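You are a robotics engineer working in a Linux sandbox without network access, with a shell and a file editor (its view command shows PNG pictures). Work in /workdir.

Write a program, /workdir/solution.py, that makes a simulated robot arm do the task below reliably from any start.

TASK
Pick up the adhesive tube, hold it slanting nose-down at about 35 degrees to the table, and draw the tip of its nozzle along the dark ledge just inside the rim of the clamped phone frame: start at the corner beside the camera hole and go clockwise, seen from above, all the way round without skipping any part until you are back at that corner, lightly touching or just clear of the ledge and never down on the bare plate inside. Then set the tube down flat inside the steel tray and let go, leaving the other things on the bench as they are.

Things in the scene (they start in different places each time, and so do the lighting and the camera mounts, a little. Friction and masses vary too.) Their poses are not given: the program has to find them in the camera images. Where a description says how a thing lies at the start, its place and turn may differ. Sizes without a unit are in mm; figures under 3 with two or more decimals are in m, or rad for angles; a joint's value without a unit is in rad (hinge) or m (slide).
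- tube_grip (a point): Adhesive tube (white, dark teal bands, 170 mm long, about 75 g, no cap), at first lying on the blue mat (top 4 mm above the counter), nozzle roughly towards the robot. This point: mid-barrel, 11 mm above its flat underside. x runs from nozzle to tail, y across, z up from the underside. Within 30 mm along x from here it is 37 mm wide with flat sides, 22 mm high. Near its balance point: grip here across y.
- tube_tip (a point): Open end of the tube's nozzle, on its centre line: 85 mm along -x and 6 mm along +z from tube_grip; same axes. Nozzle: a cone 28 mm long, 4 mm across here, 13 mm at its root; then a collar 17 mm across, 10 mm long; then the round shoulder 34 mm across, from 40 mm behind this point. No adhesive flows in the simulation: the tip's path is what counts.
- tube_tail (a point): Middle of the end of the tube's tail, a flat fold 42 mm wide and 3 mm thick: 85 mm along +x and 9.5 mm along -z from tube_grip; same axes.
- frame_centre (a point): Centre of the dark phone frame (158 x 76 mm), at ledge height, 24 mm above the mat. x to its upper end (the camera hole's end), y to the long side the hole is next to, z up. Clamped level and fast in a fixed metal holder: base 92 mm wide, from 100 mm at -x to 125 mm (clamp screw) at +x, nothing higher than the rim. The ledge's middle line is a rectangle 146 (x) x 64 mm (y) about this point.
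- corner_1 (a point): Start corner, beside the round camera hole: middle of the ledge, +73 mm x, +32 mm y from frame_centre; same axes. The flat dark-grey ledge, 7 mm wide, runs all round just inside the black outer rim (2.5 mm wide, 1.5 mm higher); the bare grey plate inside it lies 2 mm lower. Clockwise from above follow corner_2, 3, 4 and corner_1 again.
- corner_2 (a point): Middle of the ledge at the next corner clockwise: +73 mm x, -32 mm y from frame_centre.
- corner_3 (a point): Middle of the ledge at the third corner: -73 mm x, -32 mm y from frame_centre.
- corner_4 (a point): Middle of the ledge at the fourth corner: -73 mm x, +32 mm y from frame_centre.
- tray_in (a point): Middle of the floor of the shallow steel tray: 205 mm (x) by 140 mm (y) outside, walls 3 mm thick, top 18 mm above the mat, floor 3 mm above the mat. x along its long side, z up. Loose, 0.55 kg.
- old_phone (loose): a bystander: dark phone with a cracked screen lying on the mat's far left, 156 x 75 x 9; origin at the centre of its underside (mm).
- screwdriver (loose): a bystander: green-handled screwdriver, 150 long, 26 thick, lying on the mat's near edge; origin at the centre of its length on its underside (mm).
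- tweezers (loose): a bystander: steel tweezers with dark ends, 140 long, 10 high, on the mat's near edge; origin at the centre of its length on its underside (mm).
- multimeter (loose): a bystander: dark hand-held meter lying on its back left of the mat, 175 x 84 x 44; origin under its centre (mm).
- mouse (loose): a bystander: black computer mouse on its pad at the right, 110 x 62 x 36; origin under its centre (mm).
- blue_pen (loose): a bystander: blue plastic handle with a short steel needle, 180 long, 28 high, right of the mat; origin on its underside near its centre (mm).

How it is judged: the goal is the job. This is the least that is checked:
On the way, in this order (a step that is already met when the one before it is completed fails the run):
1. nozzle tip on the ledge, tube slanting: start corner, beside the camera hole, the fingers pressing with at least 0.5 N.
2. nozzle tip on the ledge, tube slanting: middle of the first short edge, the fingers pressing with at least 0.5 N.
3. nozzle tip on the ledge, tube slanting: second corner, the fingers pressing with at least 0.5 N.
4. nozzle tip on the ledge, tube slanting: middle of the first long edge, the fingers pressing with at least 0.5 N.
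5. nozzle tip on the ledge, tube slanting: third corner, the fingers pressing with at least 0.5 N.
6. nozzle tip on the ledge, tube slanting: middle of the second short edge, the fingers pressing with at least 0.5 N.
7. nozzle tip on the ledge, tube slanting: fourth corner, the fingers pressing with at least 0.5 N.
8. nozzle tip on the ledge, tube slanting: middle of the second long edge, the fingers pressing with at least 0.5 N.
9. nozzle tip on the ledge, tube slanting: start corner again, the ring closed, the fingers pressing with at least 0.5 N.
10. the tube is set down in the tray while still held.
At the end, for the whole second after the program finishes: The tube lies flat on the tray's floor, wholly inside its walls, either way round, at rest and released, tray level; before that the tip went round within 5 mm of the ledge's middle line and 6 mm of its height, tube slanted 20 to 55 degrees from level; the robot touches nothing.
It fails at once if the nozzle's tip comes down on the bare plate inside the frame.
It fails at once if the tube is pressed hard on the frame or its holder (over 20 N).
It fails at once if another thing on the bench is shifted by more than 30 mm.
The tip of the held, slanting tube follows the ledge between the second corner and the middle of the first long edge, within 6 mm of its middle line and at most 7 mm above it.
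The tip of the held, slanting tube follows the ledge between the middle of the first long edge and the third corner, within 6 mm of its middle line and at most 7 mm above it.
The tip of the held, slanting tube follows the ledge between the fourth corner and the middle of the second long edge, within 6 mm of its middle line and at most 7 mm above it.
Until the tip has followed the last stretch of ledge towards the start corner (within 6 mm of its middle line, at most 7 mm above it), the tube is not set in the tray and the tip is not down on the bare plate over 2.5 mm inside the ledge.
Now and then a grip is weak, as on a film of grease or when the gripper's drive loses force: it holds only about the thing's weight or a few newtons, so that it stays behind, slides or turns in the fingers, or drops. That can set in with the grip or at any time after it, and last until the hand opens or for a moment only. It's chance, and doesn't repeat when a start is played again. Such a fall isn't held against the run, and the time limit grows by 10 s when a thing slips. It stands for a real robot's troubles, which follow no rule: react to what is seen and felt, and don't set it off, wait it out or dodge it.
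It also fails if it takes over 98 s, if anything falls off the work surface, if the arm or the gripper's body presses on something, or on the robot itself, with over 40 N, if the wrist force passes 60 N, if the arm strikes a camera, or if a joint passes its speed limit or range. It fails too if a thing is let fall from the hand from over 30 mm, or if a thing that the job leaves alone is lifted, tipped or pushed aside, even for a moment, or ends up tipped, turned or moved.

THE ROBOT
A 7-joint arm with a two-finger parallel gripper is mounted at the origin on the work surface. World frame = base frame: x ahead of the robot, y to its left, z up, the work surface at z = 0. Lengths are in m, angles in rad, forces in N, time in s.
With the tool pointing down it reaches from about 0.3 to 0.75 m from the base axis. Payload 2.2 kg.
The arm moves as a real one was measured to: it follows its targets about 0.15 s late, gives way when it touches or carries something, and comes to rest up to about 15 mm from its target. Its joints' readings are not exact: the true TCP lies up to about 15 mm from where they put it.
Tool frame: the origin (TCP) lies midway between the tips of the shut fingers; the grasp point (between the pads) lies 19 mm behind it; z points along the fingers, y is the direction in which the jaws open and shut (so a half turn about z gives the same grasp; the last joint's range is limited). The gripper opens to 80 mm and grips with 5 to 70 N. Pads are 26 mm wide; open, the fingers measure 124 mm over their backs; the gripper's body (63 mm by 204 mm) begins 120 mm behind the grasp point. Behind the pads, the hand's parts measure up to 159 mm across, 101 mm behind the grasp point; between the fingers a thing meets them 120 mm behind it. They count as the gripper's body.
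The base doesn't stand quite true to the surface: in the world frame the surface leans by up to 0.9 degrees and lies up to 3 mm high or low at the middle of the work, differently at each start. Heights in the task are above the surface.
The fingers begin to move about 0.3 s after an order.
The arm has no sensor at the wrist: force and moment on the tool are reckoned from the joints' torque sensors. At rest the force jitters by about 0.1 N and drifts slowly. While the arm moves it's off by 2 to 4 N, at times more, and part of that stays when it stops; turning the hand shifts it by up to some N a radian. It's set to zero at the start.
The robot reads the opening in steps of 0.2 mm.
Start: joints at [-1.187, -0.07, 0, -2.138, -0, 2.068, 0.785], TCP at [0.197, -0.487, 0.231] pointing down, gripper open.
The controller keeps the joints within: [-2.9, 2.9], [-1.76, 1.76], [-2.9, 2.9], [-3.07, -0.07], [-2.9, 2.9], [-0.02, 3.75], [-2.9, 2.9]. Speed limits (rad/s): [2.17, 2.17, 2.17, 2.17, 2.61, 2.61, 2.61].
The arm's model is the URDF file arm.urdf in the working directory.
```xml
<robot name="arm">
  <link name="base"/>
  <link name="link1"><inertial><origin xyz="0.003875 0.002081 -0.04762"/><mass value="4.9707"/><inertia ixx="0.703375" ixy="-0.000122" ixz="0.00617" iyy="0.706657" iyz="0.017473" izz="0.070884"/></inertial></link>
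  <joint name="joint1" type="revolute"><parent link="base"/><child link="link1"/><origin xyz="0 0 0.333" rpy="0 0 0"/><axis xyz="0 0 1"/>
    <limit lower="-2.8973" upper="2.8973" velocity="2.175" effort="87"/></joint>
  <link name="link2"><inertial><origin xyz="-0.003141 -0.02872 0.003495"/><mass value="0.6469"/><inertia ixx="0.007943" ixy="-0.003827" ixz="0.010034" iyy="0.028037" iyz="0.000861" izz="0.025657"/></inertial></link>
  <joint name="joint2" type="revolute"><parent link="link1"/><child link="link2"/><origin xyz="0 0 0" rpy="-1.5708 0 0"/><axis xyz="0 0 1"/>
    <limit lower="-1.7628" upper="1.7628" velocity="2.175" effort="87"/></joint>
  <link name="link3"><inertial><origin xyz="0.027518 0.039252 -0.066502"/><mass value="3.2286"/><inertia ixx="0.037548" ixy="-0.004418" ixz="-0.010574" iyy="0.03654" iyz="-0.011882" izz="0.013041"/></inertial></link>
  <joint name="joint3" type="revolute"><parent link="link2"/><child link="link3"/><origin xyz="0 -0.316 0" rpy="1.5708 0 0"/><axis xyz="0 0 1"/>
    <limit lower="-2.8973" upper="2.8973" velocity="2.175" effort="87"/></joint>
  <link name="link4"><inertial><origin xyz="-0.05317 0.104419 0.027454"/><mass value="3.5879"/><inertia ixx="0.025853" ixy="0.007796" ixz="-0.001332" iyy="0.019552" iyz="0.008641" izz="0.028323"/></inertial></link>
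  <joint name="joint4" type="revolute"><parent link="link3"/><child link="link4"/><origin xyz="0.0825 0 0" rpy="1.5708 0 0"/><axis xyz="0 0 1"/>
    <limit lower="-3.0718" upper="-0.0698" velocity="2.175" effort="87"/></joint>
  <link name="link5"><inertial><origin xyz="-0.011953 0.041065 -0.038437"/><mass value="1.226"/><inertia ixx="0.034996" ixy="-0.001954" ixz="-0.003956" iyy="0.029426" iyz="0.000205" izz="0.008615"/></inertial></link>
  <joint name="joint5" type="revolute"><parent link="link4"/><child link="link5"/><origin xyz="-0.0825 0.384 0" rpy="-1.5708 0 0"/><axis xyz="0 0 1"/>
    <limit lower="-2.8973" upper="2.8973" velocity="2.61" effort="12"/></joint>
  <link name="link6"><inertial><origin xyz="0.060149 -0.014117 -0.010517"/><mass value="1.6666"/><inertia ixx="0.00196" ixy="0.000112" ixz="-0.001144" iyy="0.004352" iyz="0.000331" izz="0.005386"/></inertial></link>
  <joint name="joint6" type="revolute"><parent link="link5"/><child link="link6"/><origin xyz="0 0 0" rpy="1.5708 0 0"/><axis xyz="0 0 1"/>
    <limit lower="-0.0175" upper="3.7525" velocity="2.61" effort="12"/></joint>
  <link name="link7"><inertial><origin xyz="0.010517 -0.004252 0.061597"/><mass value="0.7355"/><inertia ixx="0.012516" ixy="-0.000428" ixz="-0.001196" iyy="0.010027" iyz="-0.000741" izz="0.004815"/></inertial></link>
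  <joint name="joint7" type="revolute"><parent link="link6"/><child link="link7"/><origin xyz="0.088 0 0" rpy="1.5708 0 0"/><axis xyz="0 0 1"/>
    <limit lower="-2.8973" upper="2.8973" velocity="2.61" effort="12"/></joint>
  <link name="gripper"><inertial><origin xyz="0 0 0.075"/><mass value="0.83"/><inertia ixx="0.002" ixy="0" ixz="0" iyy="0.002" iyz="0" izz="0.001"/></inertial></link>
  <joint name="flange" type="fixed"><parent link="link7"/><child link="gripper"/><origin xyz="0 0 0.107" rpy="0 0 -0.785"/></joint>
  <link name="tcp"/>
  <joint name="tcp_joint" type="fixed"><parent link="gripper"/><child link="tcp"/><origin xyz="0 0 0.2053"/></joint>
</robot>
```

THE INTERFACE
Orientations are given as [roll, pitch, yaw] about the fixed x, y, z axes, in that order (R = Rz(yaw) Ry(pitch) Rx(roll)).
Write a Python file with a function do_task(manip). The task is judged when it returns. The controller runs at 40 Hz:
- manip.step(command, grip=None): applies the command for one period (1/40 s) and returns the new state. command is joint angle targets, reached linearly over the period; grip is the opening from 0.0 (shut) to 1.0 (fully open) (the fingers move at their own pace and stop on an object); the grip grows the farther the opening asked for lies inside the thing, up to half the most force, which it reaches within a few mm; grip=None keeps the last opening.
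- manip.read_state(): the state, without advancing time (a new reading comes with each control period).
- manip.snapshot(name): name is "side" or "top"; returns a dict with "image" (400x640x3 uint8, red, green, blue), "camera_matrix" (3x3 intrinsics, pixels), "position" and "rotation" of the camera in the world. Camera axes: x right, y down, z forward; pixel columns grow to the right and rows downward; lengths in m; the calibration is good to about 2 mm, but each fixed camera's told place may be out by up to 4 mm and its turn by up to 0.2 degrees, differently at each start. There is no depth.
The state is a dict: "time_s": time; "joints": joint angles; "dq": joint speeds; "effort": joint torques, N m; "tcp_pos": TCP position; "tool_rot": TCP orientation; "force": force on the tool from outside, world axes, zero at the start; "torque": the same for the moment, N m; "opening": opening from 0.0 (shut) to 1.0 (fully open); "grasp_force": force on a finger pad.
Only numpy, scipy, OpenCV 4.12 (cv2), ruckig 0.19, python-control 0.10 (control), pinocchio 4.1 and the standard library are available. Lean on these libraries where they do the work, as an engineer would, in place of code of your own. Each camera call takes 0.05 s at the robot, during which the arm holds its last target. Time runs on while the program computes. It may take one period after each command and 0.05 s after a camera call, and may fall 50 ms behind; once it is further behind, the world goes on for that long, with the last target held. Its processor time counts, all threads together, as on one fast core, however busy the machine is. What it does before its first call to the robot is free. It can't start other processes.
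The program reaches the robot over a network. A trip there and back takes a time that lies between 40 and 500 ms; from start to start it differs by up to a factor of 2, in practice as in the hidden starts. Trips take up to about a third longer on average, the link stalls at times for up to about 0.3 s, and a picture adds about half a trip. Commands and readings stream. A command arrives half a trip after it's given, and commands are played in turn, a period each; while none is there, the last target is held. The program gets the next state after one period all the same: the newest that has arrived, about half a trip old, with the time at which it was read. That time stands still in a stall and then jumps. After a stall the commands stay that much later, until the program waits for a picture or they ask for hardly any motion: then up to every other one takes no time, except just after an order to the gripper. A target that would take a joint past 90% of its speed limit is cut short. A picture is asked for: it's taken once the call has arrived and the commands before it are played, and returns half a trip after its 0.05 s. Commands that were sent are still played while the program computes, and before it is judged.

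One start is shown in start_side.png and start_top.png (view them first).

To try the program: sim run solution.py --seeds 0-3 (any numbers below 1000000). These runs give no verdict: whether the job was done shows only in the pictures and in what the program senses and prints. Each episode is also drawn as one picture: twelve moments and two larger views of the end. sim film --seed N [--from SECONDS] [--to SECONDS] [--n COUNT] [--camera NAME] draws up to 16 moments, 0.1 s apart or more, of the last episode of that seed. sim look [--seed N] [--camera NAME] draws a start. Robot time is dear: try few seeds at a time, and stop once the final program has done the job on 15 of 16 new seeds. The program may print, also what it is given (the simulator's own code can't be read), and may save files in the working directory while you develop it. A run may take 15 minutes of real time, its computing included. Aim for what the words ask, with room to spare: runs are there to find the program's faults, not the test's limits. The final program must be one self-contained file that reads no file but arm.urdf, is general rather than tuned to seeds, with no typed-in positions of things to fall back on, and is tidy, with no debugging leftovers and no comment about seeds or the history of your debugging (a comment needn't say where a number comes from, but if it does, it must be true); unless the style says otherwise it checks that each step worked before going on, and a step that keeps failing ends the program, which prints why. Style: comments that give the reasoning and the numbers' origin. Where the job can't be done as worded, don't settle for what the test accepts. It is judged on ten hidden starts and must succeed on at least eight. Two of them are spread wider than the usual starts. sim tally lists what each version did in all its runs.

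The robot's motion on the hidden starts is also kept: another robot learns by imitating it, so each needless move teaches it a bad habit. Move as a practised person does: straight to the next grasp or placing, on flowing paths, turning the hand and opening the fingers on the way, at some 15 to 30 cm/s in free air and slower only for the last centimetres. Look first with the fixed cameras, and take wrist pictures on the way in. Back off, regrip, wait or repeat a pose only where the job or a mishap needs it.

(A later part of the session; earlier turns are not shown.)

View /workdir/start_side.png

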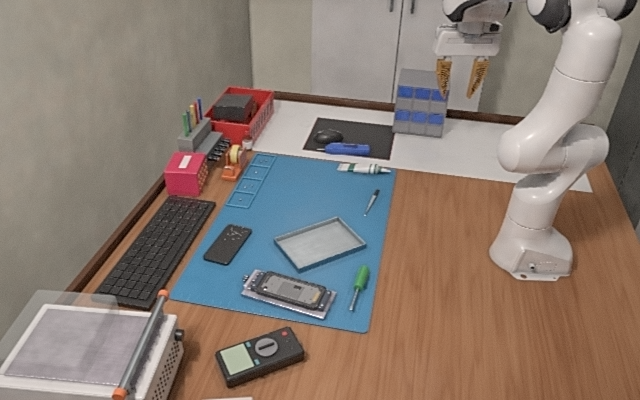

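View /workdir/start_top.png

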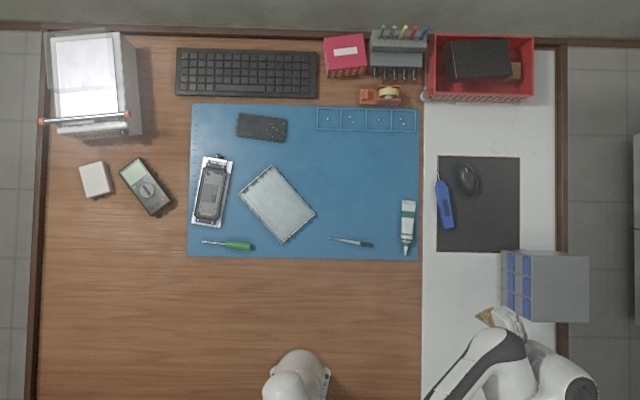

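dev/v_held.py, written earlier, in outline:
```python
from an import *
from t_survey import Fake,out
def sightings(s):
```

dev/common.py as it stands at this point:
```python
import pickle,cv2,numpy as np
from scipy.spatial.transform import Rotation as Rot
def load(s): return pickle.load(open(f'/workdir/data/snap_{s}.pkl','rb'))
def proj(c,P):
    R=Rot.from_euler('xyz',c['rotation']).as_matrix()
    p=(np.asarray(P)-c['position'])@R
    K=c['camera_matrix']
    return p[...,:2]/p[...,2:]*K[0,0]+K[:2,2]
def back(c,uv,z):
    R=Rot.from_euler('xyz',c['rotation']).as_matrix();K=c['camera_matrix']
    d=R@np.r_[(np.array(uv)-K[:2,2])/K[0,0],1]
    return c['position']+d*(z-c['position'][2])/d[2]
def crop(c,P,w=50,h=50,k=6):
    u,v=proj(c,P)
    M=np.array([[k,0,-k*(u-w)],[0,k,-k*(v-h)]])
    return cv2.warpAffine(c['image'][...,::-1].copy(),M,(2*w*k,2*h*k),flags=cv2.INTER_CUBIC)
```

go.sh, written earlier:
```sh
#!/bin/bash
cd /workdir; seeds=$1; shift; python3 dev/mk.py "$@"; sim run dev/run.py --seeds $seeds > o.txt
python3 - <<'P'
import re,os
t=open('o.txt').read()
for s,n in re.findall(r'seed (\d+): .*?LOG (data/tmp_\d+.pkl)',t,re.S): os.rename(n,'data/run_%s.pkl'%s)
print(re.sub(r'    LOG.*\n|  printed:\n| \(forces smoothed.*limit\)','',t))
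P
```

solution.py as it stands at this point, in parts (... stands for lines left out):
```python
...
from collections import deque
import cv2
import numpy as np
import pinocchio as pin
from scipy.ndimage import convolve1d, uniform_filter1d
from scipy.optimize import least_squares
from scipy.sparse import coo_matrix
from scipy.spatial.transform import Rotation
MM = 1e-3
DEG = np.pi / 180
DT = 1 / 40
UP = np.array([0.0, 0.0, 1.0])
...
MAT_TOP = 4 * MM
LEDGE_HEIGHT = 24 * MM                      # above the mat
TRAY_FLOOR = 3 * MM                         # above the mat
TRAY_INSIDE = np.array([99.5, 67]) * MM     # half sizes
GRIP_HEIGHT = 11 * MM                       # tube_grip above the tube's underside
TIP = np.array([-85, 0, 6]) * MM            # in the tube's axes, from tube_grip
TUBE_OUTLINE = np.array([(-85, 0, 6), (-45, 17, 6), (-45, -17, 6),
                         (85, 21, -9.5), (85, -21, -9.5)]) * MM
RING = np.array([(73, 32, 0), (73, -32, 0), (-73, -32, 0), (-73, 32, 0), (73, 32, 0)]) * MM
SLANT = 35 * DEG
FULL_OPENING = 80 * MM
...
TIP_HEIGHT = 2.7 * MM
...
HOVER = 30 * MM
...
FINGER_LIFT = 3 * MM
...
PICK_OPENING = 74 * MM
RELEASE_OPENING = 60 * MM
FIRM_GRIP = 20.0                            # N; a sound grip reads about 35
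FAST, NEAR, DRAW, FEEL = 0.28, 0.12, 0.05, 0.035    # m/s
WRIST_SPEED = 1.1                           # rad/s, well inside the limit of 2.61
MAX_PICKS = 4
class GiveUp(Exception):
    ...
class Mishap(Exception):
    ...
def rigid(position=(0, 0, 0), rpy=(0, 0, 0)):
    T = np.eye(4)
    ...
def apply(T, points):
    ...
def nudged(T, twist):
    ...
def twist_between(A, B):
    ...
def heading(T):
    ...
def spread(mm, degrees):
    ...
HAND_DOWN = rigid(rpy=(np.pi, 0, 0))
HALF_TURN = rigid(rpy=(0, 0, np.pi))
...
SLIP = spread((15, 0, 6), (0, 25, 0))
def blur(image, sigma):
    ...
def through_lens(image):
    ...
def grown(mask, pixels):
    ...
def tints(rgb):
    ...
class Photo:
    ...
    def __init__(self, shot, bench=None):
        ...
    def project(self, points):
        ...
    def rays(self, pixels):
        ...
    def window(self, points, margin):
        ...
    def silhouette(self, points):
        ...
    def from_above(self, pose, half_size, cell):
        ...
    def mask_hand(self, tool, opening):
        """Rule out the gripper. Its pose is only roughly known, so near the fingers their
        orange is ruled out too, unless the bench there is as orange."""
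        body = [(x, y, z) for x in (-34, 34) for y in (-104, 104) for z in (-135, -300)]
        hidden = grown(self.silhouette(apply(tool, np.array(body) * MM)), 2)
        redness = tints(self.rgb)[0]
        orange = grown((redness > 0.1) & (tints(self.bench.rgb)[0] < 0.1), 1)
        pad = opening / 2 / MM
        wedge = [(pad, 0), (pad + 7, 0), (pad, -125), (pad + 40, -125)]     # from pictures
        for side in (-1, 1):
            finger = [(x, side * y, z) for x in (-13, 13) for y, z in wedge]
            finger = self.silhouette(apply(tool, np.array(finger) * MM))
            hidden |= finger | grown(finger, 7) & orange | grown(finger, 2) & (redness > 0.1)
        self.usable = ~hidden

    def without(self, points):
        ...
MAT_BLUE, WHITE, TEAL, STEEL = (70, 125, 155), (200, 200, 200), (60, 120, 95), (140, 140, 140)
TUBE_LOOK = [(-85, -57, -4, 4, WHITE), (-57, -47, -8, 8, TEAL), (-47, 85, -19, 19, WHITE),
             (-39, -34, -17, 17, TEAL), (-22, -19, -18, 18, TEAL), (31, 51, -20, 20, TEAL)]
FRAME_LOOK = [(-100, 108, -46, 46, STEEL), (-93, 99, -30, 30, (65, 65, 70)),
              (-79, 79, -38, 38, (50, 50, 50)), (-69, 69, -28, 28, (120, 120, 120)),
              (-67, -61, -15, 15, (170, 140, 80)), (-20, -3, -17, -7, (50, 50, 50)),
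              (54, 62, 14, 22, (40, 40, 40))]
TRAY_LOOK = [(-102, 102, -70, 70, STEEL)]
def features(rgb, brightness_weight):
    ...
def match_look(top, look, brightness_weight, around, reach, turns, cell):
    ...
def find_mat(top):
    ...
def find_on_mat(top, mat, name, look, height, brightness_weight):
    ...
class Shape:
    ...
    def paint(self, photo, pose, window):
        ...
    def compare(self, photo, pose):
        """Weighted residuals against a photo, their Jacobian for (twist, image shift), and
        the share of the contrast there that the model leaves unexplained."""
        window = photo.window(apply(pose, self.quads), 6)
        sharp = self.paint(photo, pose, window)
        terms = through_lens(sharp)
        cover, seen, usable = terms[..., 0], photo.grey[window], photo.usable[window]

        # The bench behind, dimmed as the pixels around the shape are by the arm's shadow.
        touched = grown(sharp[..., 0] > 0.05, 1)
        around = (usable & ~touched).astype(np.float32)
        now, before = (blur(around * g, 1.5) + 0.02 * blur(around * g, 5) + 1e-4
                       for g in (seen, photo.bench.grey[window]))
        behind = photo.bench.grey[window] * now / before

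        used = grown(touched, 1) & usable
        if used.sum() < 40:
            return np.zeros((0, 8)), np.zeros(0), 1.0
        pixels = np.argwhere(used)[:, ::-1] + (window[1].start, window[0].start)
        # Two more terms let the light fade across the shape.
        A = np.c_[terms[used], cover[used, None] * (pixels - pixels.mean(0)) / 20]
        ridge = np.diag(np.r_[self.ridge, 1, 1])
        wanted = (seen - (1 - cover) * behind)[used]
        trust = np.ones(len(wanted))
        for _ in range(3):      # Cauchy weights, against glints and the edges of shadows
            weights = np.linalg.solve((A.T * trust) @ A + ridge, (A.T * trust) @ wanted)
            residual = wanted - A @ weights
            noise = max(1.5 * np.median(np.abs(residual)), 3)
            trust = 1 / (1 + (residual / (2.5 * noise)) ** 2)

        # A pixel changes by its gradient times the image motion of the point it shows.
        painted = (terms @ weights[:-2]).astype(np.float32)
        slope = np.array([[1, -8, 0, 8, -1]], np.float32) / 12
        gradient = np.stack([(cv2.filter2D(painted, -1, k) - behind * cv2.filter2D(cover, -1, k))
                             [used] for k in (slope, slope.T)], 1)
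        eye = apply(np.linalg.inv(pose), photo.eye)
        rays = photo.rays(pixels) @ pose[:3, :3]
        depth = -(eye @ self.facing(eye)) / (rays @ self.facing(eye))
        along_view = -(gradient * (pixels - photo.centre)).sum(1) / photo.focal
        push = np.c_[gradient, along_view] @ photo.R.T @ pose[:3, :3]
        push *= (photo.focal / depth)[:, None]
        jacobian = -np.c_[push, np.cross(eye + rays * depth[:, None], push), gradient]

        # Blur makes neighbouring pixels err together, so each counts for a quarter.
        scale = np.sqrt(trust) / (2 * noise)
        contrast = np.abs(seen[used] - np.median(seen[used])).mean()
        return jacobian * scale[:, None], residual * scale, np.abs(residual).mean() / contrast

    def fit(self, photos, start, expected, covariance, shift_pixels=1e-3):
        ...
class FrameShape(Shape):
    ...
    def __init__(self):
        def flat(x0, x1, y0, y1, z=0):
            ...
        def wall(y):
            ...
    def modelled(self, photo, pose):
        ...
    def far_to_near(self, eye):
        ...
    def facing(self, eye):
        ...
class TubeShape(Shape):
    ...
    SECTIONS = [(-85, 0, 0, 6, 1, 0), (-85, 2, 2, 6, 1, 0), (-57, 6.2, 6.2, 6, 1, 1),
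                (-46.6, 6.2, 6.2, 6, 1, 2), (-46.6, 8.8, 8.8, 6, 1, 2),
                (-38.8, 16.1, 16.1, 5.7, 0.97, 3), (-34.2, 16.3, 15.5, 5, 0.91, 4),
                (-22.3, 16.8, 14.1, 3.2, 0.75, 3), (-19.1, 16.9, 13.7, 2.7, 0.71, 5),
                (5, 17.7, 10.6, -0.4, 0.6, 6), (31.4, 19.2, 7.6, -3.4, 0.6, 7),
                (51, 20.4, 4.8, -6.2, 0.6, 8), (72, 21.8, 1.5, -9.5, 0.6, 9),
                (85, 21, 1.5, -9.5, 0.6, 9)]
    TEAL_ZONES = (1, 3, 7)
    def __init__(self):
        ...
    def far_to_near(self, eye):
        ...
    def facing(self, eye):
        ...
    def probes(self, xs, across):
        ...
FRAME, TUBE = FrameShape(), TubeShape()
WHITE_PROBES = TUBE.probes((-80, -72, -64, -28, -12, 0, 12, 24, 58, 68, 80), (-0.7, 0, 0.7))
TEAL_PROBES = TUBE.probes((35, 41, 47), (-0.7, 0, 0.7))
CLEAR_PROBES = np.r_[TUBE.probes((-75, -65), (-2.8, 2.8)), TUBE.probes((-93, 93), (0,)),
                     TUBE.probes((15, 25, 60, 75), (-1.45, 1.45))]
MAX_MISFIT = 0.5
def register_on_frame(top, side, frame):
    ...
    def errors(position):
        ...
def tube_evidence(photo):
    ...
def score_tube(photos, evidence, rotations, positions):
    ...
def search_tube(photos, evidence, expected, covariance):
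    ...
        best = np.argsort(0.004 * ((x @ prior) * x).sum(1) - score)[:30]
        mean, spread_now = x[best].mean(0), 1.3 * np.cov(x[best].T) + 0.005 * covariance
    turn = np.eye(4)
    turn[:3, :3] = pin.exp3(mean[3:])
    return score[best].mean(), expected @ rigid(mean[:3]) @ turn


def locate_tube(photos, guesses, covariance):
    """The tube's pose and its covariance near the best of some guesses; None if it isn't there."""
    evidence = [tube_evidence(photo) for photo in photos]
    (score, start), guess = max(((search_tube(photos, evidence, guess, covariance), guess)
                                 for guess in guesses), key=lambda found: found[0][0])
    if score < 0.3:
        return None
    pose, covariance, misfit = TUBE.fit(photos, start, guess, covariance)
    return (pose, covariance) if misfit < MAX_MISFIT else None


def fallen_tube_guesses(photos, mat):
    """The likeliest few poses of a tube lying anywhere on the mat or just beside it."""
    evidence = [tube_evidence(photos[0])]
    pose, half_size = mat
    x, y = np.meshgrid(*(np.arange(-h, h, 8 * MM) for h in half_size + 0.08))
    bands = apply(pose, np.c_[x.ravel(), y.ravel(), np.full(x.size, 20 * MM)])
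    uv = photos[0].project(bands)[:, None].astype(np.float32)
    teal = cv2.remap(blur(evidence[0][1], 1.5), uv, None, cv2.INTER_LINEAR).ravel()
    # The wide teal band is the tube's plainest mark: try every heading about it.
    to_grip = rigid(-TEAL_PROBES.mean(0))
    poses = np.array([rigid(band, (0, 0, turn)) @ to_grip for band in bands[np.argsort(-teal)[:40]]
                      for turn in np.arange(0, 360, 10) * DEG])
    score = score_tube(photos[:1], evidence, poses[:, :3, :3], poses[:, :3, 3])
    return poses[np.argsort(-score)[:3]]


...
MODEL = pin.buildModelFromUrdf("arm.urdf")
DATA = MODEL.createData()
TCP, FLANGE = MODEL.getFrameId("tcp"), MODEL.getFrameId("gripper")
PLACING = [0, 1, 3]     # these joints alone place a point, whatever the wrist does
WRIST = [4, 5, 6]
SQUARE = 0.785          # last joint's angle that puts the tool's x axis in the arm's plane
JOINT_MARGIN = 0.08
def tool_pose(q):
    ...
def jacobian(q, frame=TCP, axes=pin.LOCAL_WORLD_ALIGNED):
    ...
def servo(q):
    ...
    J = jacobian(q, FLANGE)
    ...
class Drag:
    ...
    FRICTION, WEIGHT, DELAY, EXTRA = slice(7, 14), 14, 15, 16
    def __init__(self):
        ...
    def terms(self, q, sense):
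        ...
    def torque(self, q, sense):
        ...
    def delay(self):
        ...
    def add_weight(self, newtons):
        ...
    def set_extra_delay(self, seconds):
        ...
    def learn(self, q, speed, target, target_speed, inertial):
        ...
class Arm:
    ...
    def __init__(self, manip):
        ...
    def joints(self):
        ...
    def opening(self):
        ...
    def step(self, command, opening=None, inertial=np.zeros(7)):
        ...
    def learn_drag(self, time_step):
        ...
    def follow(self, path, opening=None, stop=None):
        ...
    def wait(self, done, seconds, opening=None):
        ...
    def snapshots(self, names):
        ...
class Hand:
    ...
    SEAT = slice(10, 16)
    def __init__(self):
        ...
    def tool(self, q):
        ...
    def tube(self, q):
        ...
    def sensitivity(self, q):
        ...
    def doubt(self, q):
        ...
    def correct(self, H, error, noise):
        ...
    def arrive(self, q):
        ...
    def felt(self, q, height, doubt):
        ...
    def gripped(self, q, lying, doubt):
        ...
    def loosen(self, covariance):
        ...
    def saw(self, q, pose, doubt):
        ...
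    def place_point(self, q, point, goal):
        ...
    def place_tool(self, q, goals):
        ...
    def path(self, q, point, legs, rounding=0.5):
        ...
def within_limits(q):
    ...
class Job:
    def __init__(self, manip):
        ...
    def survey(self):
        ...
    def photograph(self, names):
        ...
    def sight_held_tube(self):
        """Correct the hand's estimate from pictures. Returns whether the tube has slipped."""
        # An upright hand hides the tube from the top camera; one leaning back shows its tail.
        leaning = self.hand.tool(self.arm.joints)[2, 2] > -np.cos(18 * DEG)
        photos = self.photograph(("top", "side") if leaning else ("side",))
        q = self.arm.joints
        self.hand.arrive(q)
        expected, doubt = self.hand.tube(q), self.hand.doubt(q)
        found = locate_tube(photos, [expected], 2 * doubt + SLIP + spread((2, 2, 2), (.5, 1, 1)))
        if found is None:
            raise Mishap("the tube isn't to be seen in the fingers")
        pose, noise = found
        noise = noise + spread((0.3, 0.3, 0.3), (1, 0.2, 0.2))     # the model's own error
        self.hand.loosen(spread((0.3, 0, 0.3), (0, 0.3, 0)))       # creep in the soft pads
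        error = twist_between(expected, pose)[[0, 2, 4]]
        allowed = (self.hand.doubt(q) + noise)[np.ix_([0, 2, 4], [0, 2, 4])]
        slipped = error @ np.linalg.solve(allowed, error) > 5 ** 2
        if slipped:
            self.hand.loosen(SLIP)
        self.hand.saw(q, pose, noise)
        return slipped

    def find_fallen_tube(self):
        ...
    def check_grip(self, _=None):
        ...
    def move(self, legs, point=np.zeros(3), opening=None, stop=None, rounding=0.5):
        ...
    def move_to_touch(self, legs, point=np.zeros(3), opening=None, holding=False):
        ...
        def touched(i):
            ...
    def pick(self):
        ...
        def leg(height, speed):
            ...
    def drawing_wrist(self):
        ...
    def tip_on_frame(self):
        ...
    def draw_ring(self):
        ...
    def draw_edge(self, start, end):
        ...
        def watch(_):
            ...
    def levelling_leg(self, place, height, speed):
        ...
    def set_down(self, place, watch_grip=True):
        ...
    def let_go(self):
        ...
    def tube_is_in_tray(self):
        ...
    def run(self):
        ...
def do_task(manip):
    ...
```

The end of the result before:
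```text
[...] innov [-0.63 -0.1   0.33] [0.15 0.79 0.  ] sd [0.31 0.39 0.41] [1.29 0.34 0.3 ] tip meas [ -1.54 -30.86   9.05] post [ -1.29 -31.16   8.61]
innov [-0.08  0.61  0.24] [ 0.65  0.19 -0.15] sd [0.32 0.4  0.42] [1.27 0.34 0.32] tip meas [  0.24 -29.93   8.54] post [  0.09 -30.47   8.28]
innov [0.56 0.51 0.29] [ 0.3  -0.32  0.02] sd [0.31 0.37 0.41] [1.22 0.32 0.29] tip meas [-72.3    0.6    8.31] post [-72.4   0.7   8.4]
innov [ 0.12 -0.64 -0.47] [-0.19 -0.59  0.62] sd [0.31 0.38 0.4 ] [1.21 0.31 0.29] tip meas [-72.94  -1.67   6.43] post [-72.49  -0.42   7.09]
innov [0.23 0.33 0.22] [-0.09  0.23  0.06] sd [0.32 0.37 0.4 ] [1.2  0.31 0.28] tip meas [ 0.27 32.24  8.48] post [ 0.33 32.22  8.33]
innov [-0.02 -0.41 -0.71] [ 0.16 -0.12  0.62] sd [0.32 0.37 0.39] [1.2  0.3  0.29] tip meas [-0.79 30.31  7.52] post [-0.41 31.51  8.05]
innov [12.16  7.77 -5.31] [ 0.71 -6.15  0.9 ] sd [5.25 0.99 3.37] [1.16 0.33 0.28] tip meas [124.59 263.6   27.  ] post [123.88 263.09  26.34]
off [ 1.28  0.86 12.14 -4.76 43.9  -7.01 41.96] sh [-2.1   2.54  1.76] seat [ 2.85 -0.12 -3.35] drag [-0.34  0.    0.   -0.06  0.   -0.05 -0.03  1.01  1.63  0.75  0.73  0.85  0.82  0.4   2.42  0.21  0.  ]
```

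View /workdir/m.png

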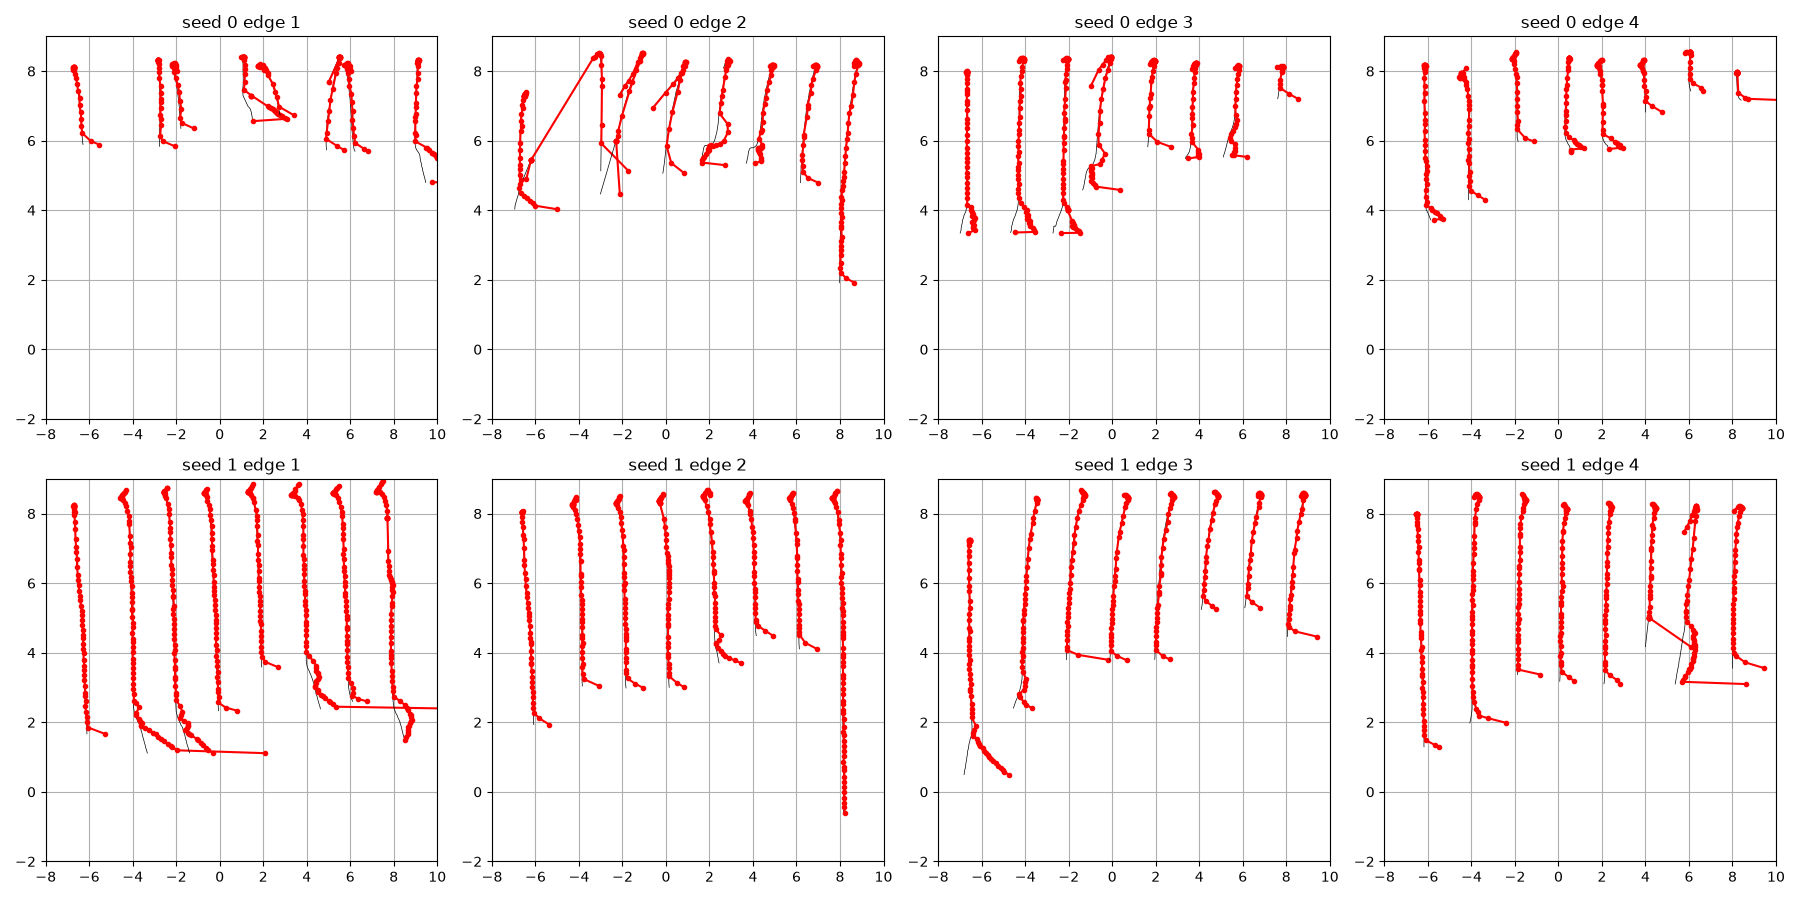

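```bash
cd /workdir; cat > dev/t_scale.py <<'E'
from v_held import *
from common import load as snapload
def cols(shape,ph,T):
    # extra Jacobian columns by finite difference in terms of image scale/rotation
    J,r,_=shape.compare(ph,T);return J,r
src=open('solution.py').read()
src=src.replace("jacobian = -np.c_[push, np.cross(eye + rays * depth[:, None], push), gradient]","d=pixels-photo.project(pose[:3,3])\n        jacobian = -np.c_[push, np.cross(eye + rays * depth[:, None], push), gradient,(gradient*d).sum(1),gradient[:,0]*d[:,1]-gradient[:,1]*d[:,0]]")
ns={};exec(src,ns)
def lin(shape,phs,T,sig):
    n=6+4*len(phs);A=np.zeros((n,n));b=np.zeros(n)
    for k,ph in enumerate(phs):
        J,r,_=shape.compare(ph,T);c=np.r_[:6,6+4*k:10+4*k];A[np.ix_(c,c)]+=J.T@J;b[c]+=J.T@r
    return np.linalg.solve(A+np.diag(np.array(sig,float)**-2),b)
print('scale/rot per image from frame and lying tube')
for s in range(24):
    d=snapload(s);j=S.Job(Fake(d));j.survey();phs=[S.Photo(d[n],j.bench[n]) for n in j.bench]
    y=lin(ns['TUBE'],phs,j.lying[0],[1e-5]*3+[.01,.005,.05]+[3,3,.05,.002]*2)
    for p in phs:p.usable=S.FRAME.modelled(p,j.frame)
    x=lin(ns['FRAME'],phs,j.frame,[1e-5]*4+[.005,.05]+[3,3,.05,.002]*2)
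    print(s,'frame y %.2f'%j.frame[1,3],x[[8,12]]*100,'tube y %.2f'%j.lying[0][1,3],y[[8,12]]*100)
for s in (0,1):
    j,R=sightings(s)
    for ph,e in R[:-1]:
        T=e[2];inv=np.linalg.inv(j.frame);o=[]
        for sc,ro in((1e-5,1e-5),(.01,1e-5),(.01,.003)):
            x=lin(ns['TUBE'],ph,T,[.01]*3+[.02,.1,.1]+[1e-3,1e-3,sc,ro]*2);o.append((S.apply(inv@S.nudged(T,x[:6]),S.TIP)-S.apply(inv@e[5],S.TIP))*1e3)
        print(s,*o,x[[8,12]]*100,np.degrees(x[[9,13]]))
E
python3 dev/t_scale.py
```

```text
scale/rot per image from frame and lying tube
0 frame y 0.24 [-0.1 -0.5] tube y 0.02 [ 0.1 -0.4]
1 frame y -0.21 [-0.3  0.2] tube y -0.07 [-0.8 -0.4]
2 frame y 0.09 [-0.1 -0.3] tube y 0.28 [ 0.2 -0.2]
3 frame y -0.26 [-0.3 -0.1] tube y 0.06 [-0.2  0.2]
4 frame y 0.04 [-0.1 -0.2] tube y 0.23 [0.1 0.1]
5 frame y 0.24 [-0.3 -0.4] tube y -0.22 [-0.3 -0.4]
6 frame y 0.22 [-0.1 -0.3] tube y -0.24 [-0.2  0.7]
7 frame y 0.22 [-0.3 -0.6] tube y 0.11 [0.  0.3]
8 frame y -0.05 [-0.1 -0.3] tube y -0.20 [-0.2 -0.5]
9 frame y 0.24 [-0.3 -0.3] tube y 0.12 [-0.3 -0.4]
10 frame y 0.23 [-0.1 -0.4] tube y 0.02 [-0.4 -0.1]
11 frame y -0.10 [-0.2 -0.4] tube y -0.27 [-0.3 -0.2]
12 frame y 0.22 [-0.3 -0.6] tube y 0.05 [-0.   0.8]
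13 frame y 0.27 [-0.4 -0.4] tube y 0.00 [-0.3  0.3]
14 frame y -0.18 [-0.2 -0.3] tube y 0.09 [-0.1 -0.2]
15 frame y 0.05 [-0.3 -1.2] tube y -0.29 [-0.3  0.1]
16 frame y 0.27 [-0.1 -0.5] tube y 0.06 [-0.1  0.3]
17 frame y 0.02 [-0.2 -0.5] tube y -0.14 [-0.7 -0.4]
18 frame y -0.01 [-0.1 -0.6] tube y -0.19 [-0.5  0.3]
19 frame y -0.26 [-0.3 -0.5] tube y 0.05 [-0.4  0.2]
20 frame y -0.03 [0.1 0. ] tube y -0.14 [ 0.2 -0.1]
21 frame y 0.16 [-0.3 -0.7] tube y -0.26 [-0.1 -0.2]
22 frame y 0.25 [-0.2 -0.6] tube y -0.19 [-0.  -0.1]
23 frame y 0.11 [-0.2 -0.5] tube y 0.27 [-0.2  0.3]
0 [-0.1  0.   0.1] [ 0.5 -0.6 -0.7] [ 0.4 -0.6 -0.5] [1.1 0.3] [ 0.  -0.1]
0 [-0.2  0.2  0.2] [ 0.1 -0.  -0.2] [-0.1 -0.1  0.1] [0.9 0.3] [ 0.1 -0.2]
0 [ 0.  -0.2  0.1] [ 0.3 -0.5 -0.4] [ 0.2 -0.5 -0.2] [0.9 0.2] [ 0.1 -0.1]
0 [-0.2  0.3  0.3] [ 0.   0.  -0.1] [-0.1 -0.   0.2] [0.8 0.1] [ 0.1 -0.2]
0 [ 0.1 -0.1  0.1] [ 0.3 -0.4 -0.3] [ 0.1 -0.4  0. ] [0.7 0.2] [ 0.1 -0.1]
0 [-0.3  0.3  0.5] [-0.1  0.1  0.2] [-0.2  0.   0.4] [0.5 0.2] [ 0.  -0.1]
0 [-0.2  0.3  0.4] [-0.1  0.1  0.1] [-0.1  0.1  0.2] [0.6 0.1] [-0. -0.]
0 [-0.3  0.4  0.2] [-0.   0.1 -0.2] [-0.1  0.  -0. ] [0.7 0.3] [ 0.  -0.1]
0 [-0.3  0.4  0.3] [-0.1  0.2 -0. ] [-0.1  0.1  0.1] [0.6 0.2] [ 0.  -0.1]
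1 [0.2 0.3 0.3] [0.2 0.3 0.2] [0.2 0.4 0.3] [ 0.2 -0.2] [ 0.1 -0.1]
1 [-0.1  0.5  0.4] [-0.1  0.4  0.3] [-0.2  0.6  0.5] [ 0.1 -0.4] [ 0.1 -0.1]
1 [ 0.1 -0.1 -0.1] [ 0.2 -0.1 -0.2] [0.1 0.  0. ] [ 0.  -0.5] [ 0.1 -0.1]
1 [-0.2  0.3  0.4] [-0.2  0.2  0.1] [-0.3  0.4  0.4] [0.4 0.1] [ 0.1 -0.1]
1 [0.2 0.5 0.2] [ 0.1  0.3 -0. ] [0.  0.7 0.3] [ 0.3 -0.1] [ 0.1 -0.1]
1 [0.2 0.1 0.1] [ 0.1  0.1 -0.1] [0.1 0.4 0.2] [0.2 0.1] [ 0.1 -0.2]
1 [-0.4 -1.3 -0.8] [-0.5 -1.4 -1. ] [-0.5 -1.  -0.5] [ 0.2 -0.1] [ 0.2 -0.2]
1 [-0.1 -0.1  0. ] [-0.1 -0.3 -0.2] [-0.2 -0.2  0. ] [ 0.3 -0.5] [ 0.1 -0.1]
1 [-0.4 -1.1 -0.5] [-0.4 -1.2 -0.5] [-0.4 -1.  -0.3] [ 0.2 -0.7] [ 0.1 -0.1]
```

```bash
cd /workdir; python3 - <<'E'
import sys;sys.path.insert(0,'dev')
from v_held import *
row=[];r2=[]
for s in (0,1):
    j,R=sightings(s);ph,e=R[-1];row+=[view(ph[-1],e[2],j.frame,7,(32,40)),view(ph[-1],e[4],j.frame,7,(32,40))]
    ph,e=R[3];r2+=[view(ph[0],e[2],j.frame,7,(24,40)),view(ph[1],e[2],j.frame,7,(40,40))]
    L,J=load(s);print([ (S.apply(np.linalg.inv(J['tray']),x[1][0][:3,3])*1e3,np.degrees(S.pin.rpy.matrixToRpy(x[1][0][:3,:3].copy()))) for x in L if x[0]=='tube'][-2:],e[1],R[-1][1][1])
cv2.imwrite('m.png',np.vstack([np.hstack(row),np.hstack(r2)]))
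E
```

View /workdir/m.png

```text
[(array([-3.1, -7.3, 57.8]), array([ 0.9, -0.7, 15.6])), (array([-2.9,  2.5, 11. ]), array([ 0. ,  0.1, 15.8]))] [ 0.3  0.3  0.  -2.5 -0.   3.5  1.2] [-0.3  0.2  0.  -2.4  0.   2.6  0.2]
[(array([-13.1,  -7.2,  51. ]), array([ 0.6, -6.3, 92.3])), (array([7.5, 4. , 6.3]), array([ 0.9,  0.8, 91. ]))] [-0.4  0.4  0.  -2.3  0.   3.4  0.6] [ 0.2  0.4  0.  -2.   0.   2.4 -0.7]
```

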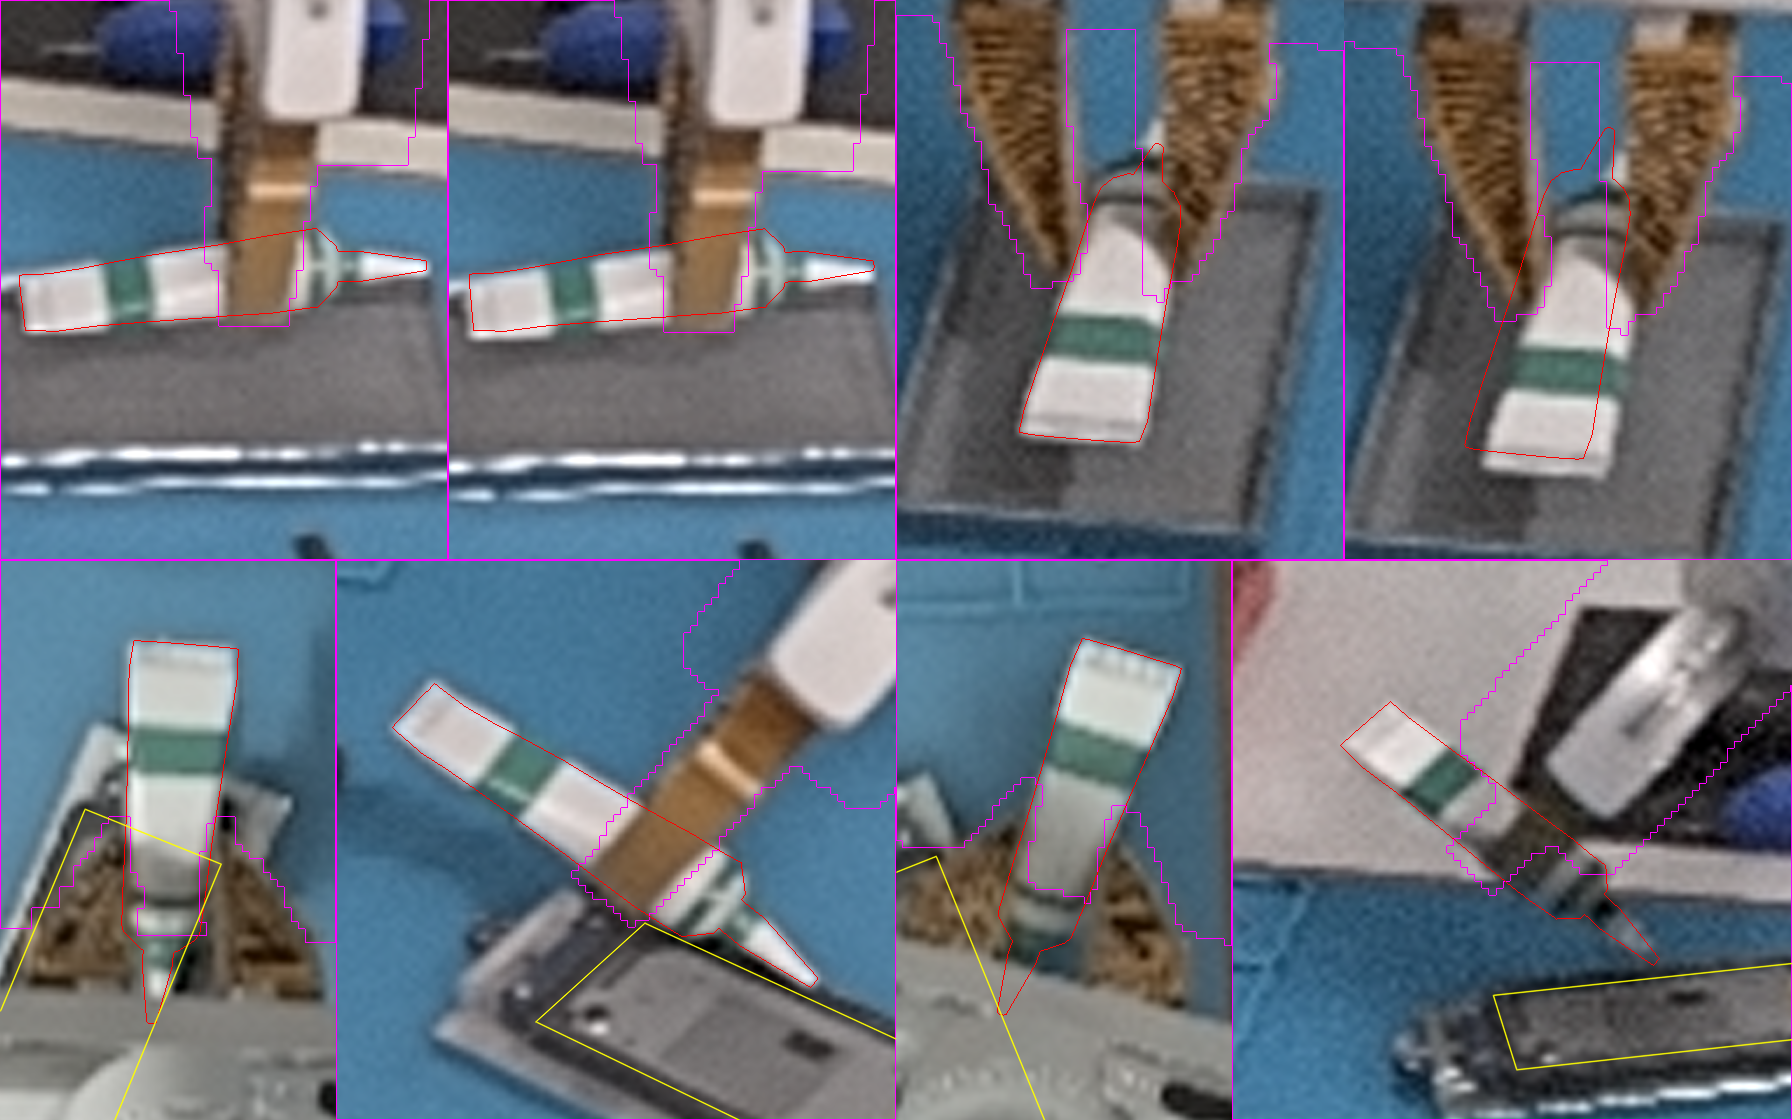

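```bash
cd /workdir; python3 - <<'E'
s=open('solution.py').read()
s=s.replace('''        body = [(x, y, z) for x in (-34, 34) for y in (-104, 104) for z in (-135, -300)]
        hidden = grown(self.silhouette(apply(tool, np.array(body) * MM)), 2)
''','''        # The body is 63 by 204 mm, but pictures show it thinner where the fingers begin.
        body = [(side * x, y, z) for side in (-1, 1) for y in (-102, 102)
                for x, z in ((21, -139), (32, -175), (32, -300))]
        hidden = grown(self.silhouette(apply(tool, np.array(body) * MM)), 1)
''')
a=s.index('def locate_tube');b=s.index('def fallen_tube_guesses')
s=s[:a]+'''def locate_tube(photos, guesses, covariance, slip=None):
    """The tube's pose and its covariance near the best of some guesses; None if it isn't there.
    `slip` widens the covariance, but the wider search must score clearly better to be believed."""
    evidence = [tube_evidence(photo) for photo in photos]
    (score, start), guess = max(((search_tube(photos, evidence, guess, covariance), guess)
                                 for guess in guesses), key=lambda found: found[0][0])
    if slip is not None:
        covariance = covariance + slip
        wide_score, wide_start = search_tube(photos, evidence, guess, covariance)
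        if wide_score > score + 0.1:
            score, start = wide_score, wide_start
    if score < 0.3:
        return None
    pose, covariance, misfit = TUBE.fit(photos, start, guess, covariance)
    return (pose, covariance) if misfit < MAX_MISFIT else None


'''+s[b:]
s=s.replace("2 * doubt + SLIP + spread((2, 2, 2), (.5, 1, 1)))","2 * doubt + spread((2, 2, 2), (0.5, 1, 1)), SLIP)")
open('solution.py','w').write(s)
E
cat > dev/tap.py <<'E'

TIP_HEIGHT=8*MM
def _edge(self,start,end):
    w=self.arm.joints[WRIST];mid=(start+end)/2;k=self.edges_done
    self.move([(start+(end-start)*.1,w,DRAW),(mid,w,DRAW)],apply(self.hand.seat,TIP))
    self.sight_held_tube()
    tip=apply(self.hand.seat,TIP)
    _LOG.append(('probe',(k,0),self.hand.offsets.copy(),self.hand.shift.copy(),self.hand.seat.copy()))
    g=[]
    def stop(i):
        self.arm.quiet_until=self.arm.state['time_s']+.1;g.append(self.arm.state['grasp_force'])
        return i>12 and abs(g[-1]-g[-4])>.002
    self.move([(mid-9*MM*UP,w,.006)],tip,stop=stop,rounding=.2);print('  tap',(self.tip_on_frame()/MM).round(1))
    w=self.arm.joints[WRIST]
    self.move([(mid,w,.03),(end,w,DRAW)],apply(self.hand.seat,TIP),rounding=.3);self.arm.wait(lambda:False,.2)
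Job.draw_edge=_edge
E
cp data/run_0.pkl data/run_900.pkl; cp data/run_1.pkl data/run_901.pkl; dev/go.sh 2-7 tap
```

```text
seed 2: ran (38.68 s, 1.32 s of it while the program computed)
  peaks: {'wrist_N': 16.37, 'joint_speed': 0.43}
      tap [72.9  0.5  6.5]
      tap [  1.2 -31.5   4.7]
      tap [-73.4   0.2   6.5]
      tap [ 0.5 32.3  6.5]
    the tube lies 14 mm from the tray's nearest wall
    done
seed 3: ran (38.31 s, 1.13 s of it while the program computed)
  peaks: {'wrist_N': 11.57, 'joint_speed': 0.3}
      tap [74.  -0.4  5.3]
      tap [  0.3 -31.5   6.1]
      tap [-72.3  -0.3   5.3]
      tap [ 0.9 31.5  4.1]
    the tube lies 12 mm from the tray's nearest wall
    done
seed 4: ran (38.21 s, 1.22 s of it while the program computed)
  peaks: {'wrist_N': 14.0, 'joint_speed': 0.43}
      tap [73.7  0.7  2.3]
      tap [  0.5 -31.5   3.9]
      tap [-72.6   0.7   4.9]
      tap [ 0.9 32.2  4.1]
    the tube lies 11 mm from the tray's nearest wall
    done
seed 5: ran (38.93 s, 1.32 s of it while the program computed)
  peaks: {'wrist_N': 14.44, 'joint_speed': 0.38}
      tap [73.6 -0.7  4. ]
      tap [  0.8 -31.6   3. ]
      tap [-72.3   0.7   4.6]
      tap [ 0.3 32.3  5.5]
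    the tube lies 11 mm from the tray's nearest wall
    done
seed 6: ran (36.75 s, 1.23 s of it while the program computed)
  peaks: {'wrist_N': 14.19, 'joint_speed': 0.32}
      tap [73.1 -1.2  5.8]
      tap [  0.5 -32.5   5. ]
      tap [-72.2   0.3   4.2]
      tap [ 0.6 32.3  4.8]
    the tube lies 13 mm from the tray's nearest wall
    done
seed 7: ran (41.82 s, 1.11 s of it while the program computed)
  peaks: {'wrist_N': 15.05, 'joint_speed': 0.36}
      tap [73.4 -0.1  5.5]
      tap [  1.2 -31.2   3.1]
      tap [-71.9   0.6   3.4]
      tap [ 1.2 32.8  3.6]
    the tube lies 11 mm from the tray's nearest wall
    done
seed 2 drawn, picture: /workdir/pics/film_38_2.png
seed 3 drawn, picture: /workdir/pics/film_38_3.png
seed 4 drawn, picture: /workdir/pics/film_38_4.png
seed 5 drawn, picture: /workdir/pics/film_38_5.png
seed 6 drawn, picture: /workdir/pics/film_38_6.png
seed 7 drawn, picture: /workdir/pics/film_38_7.png
6 run
```

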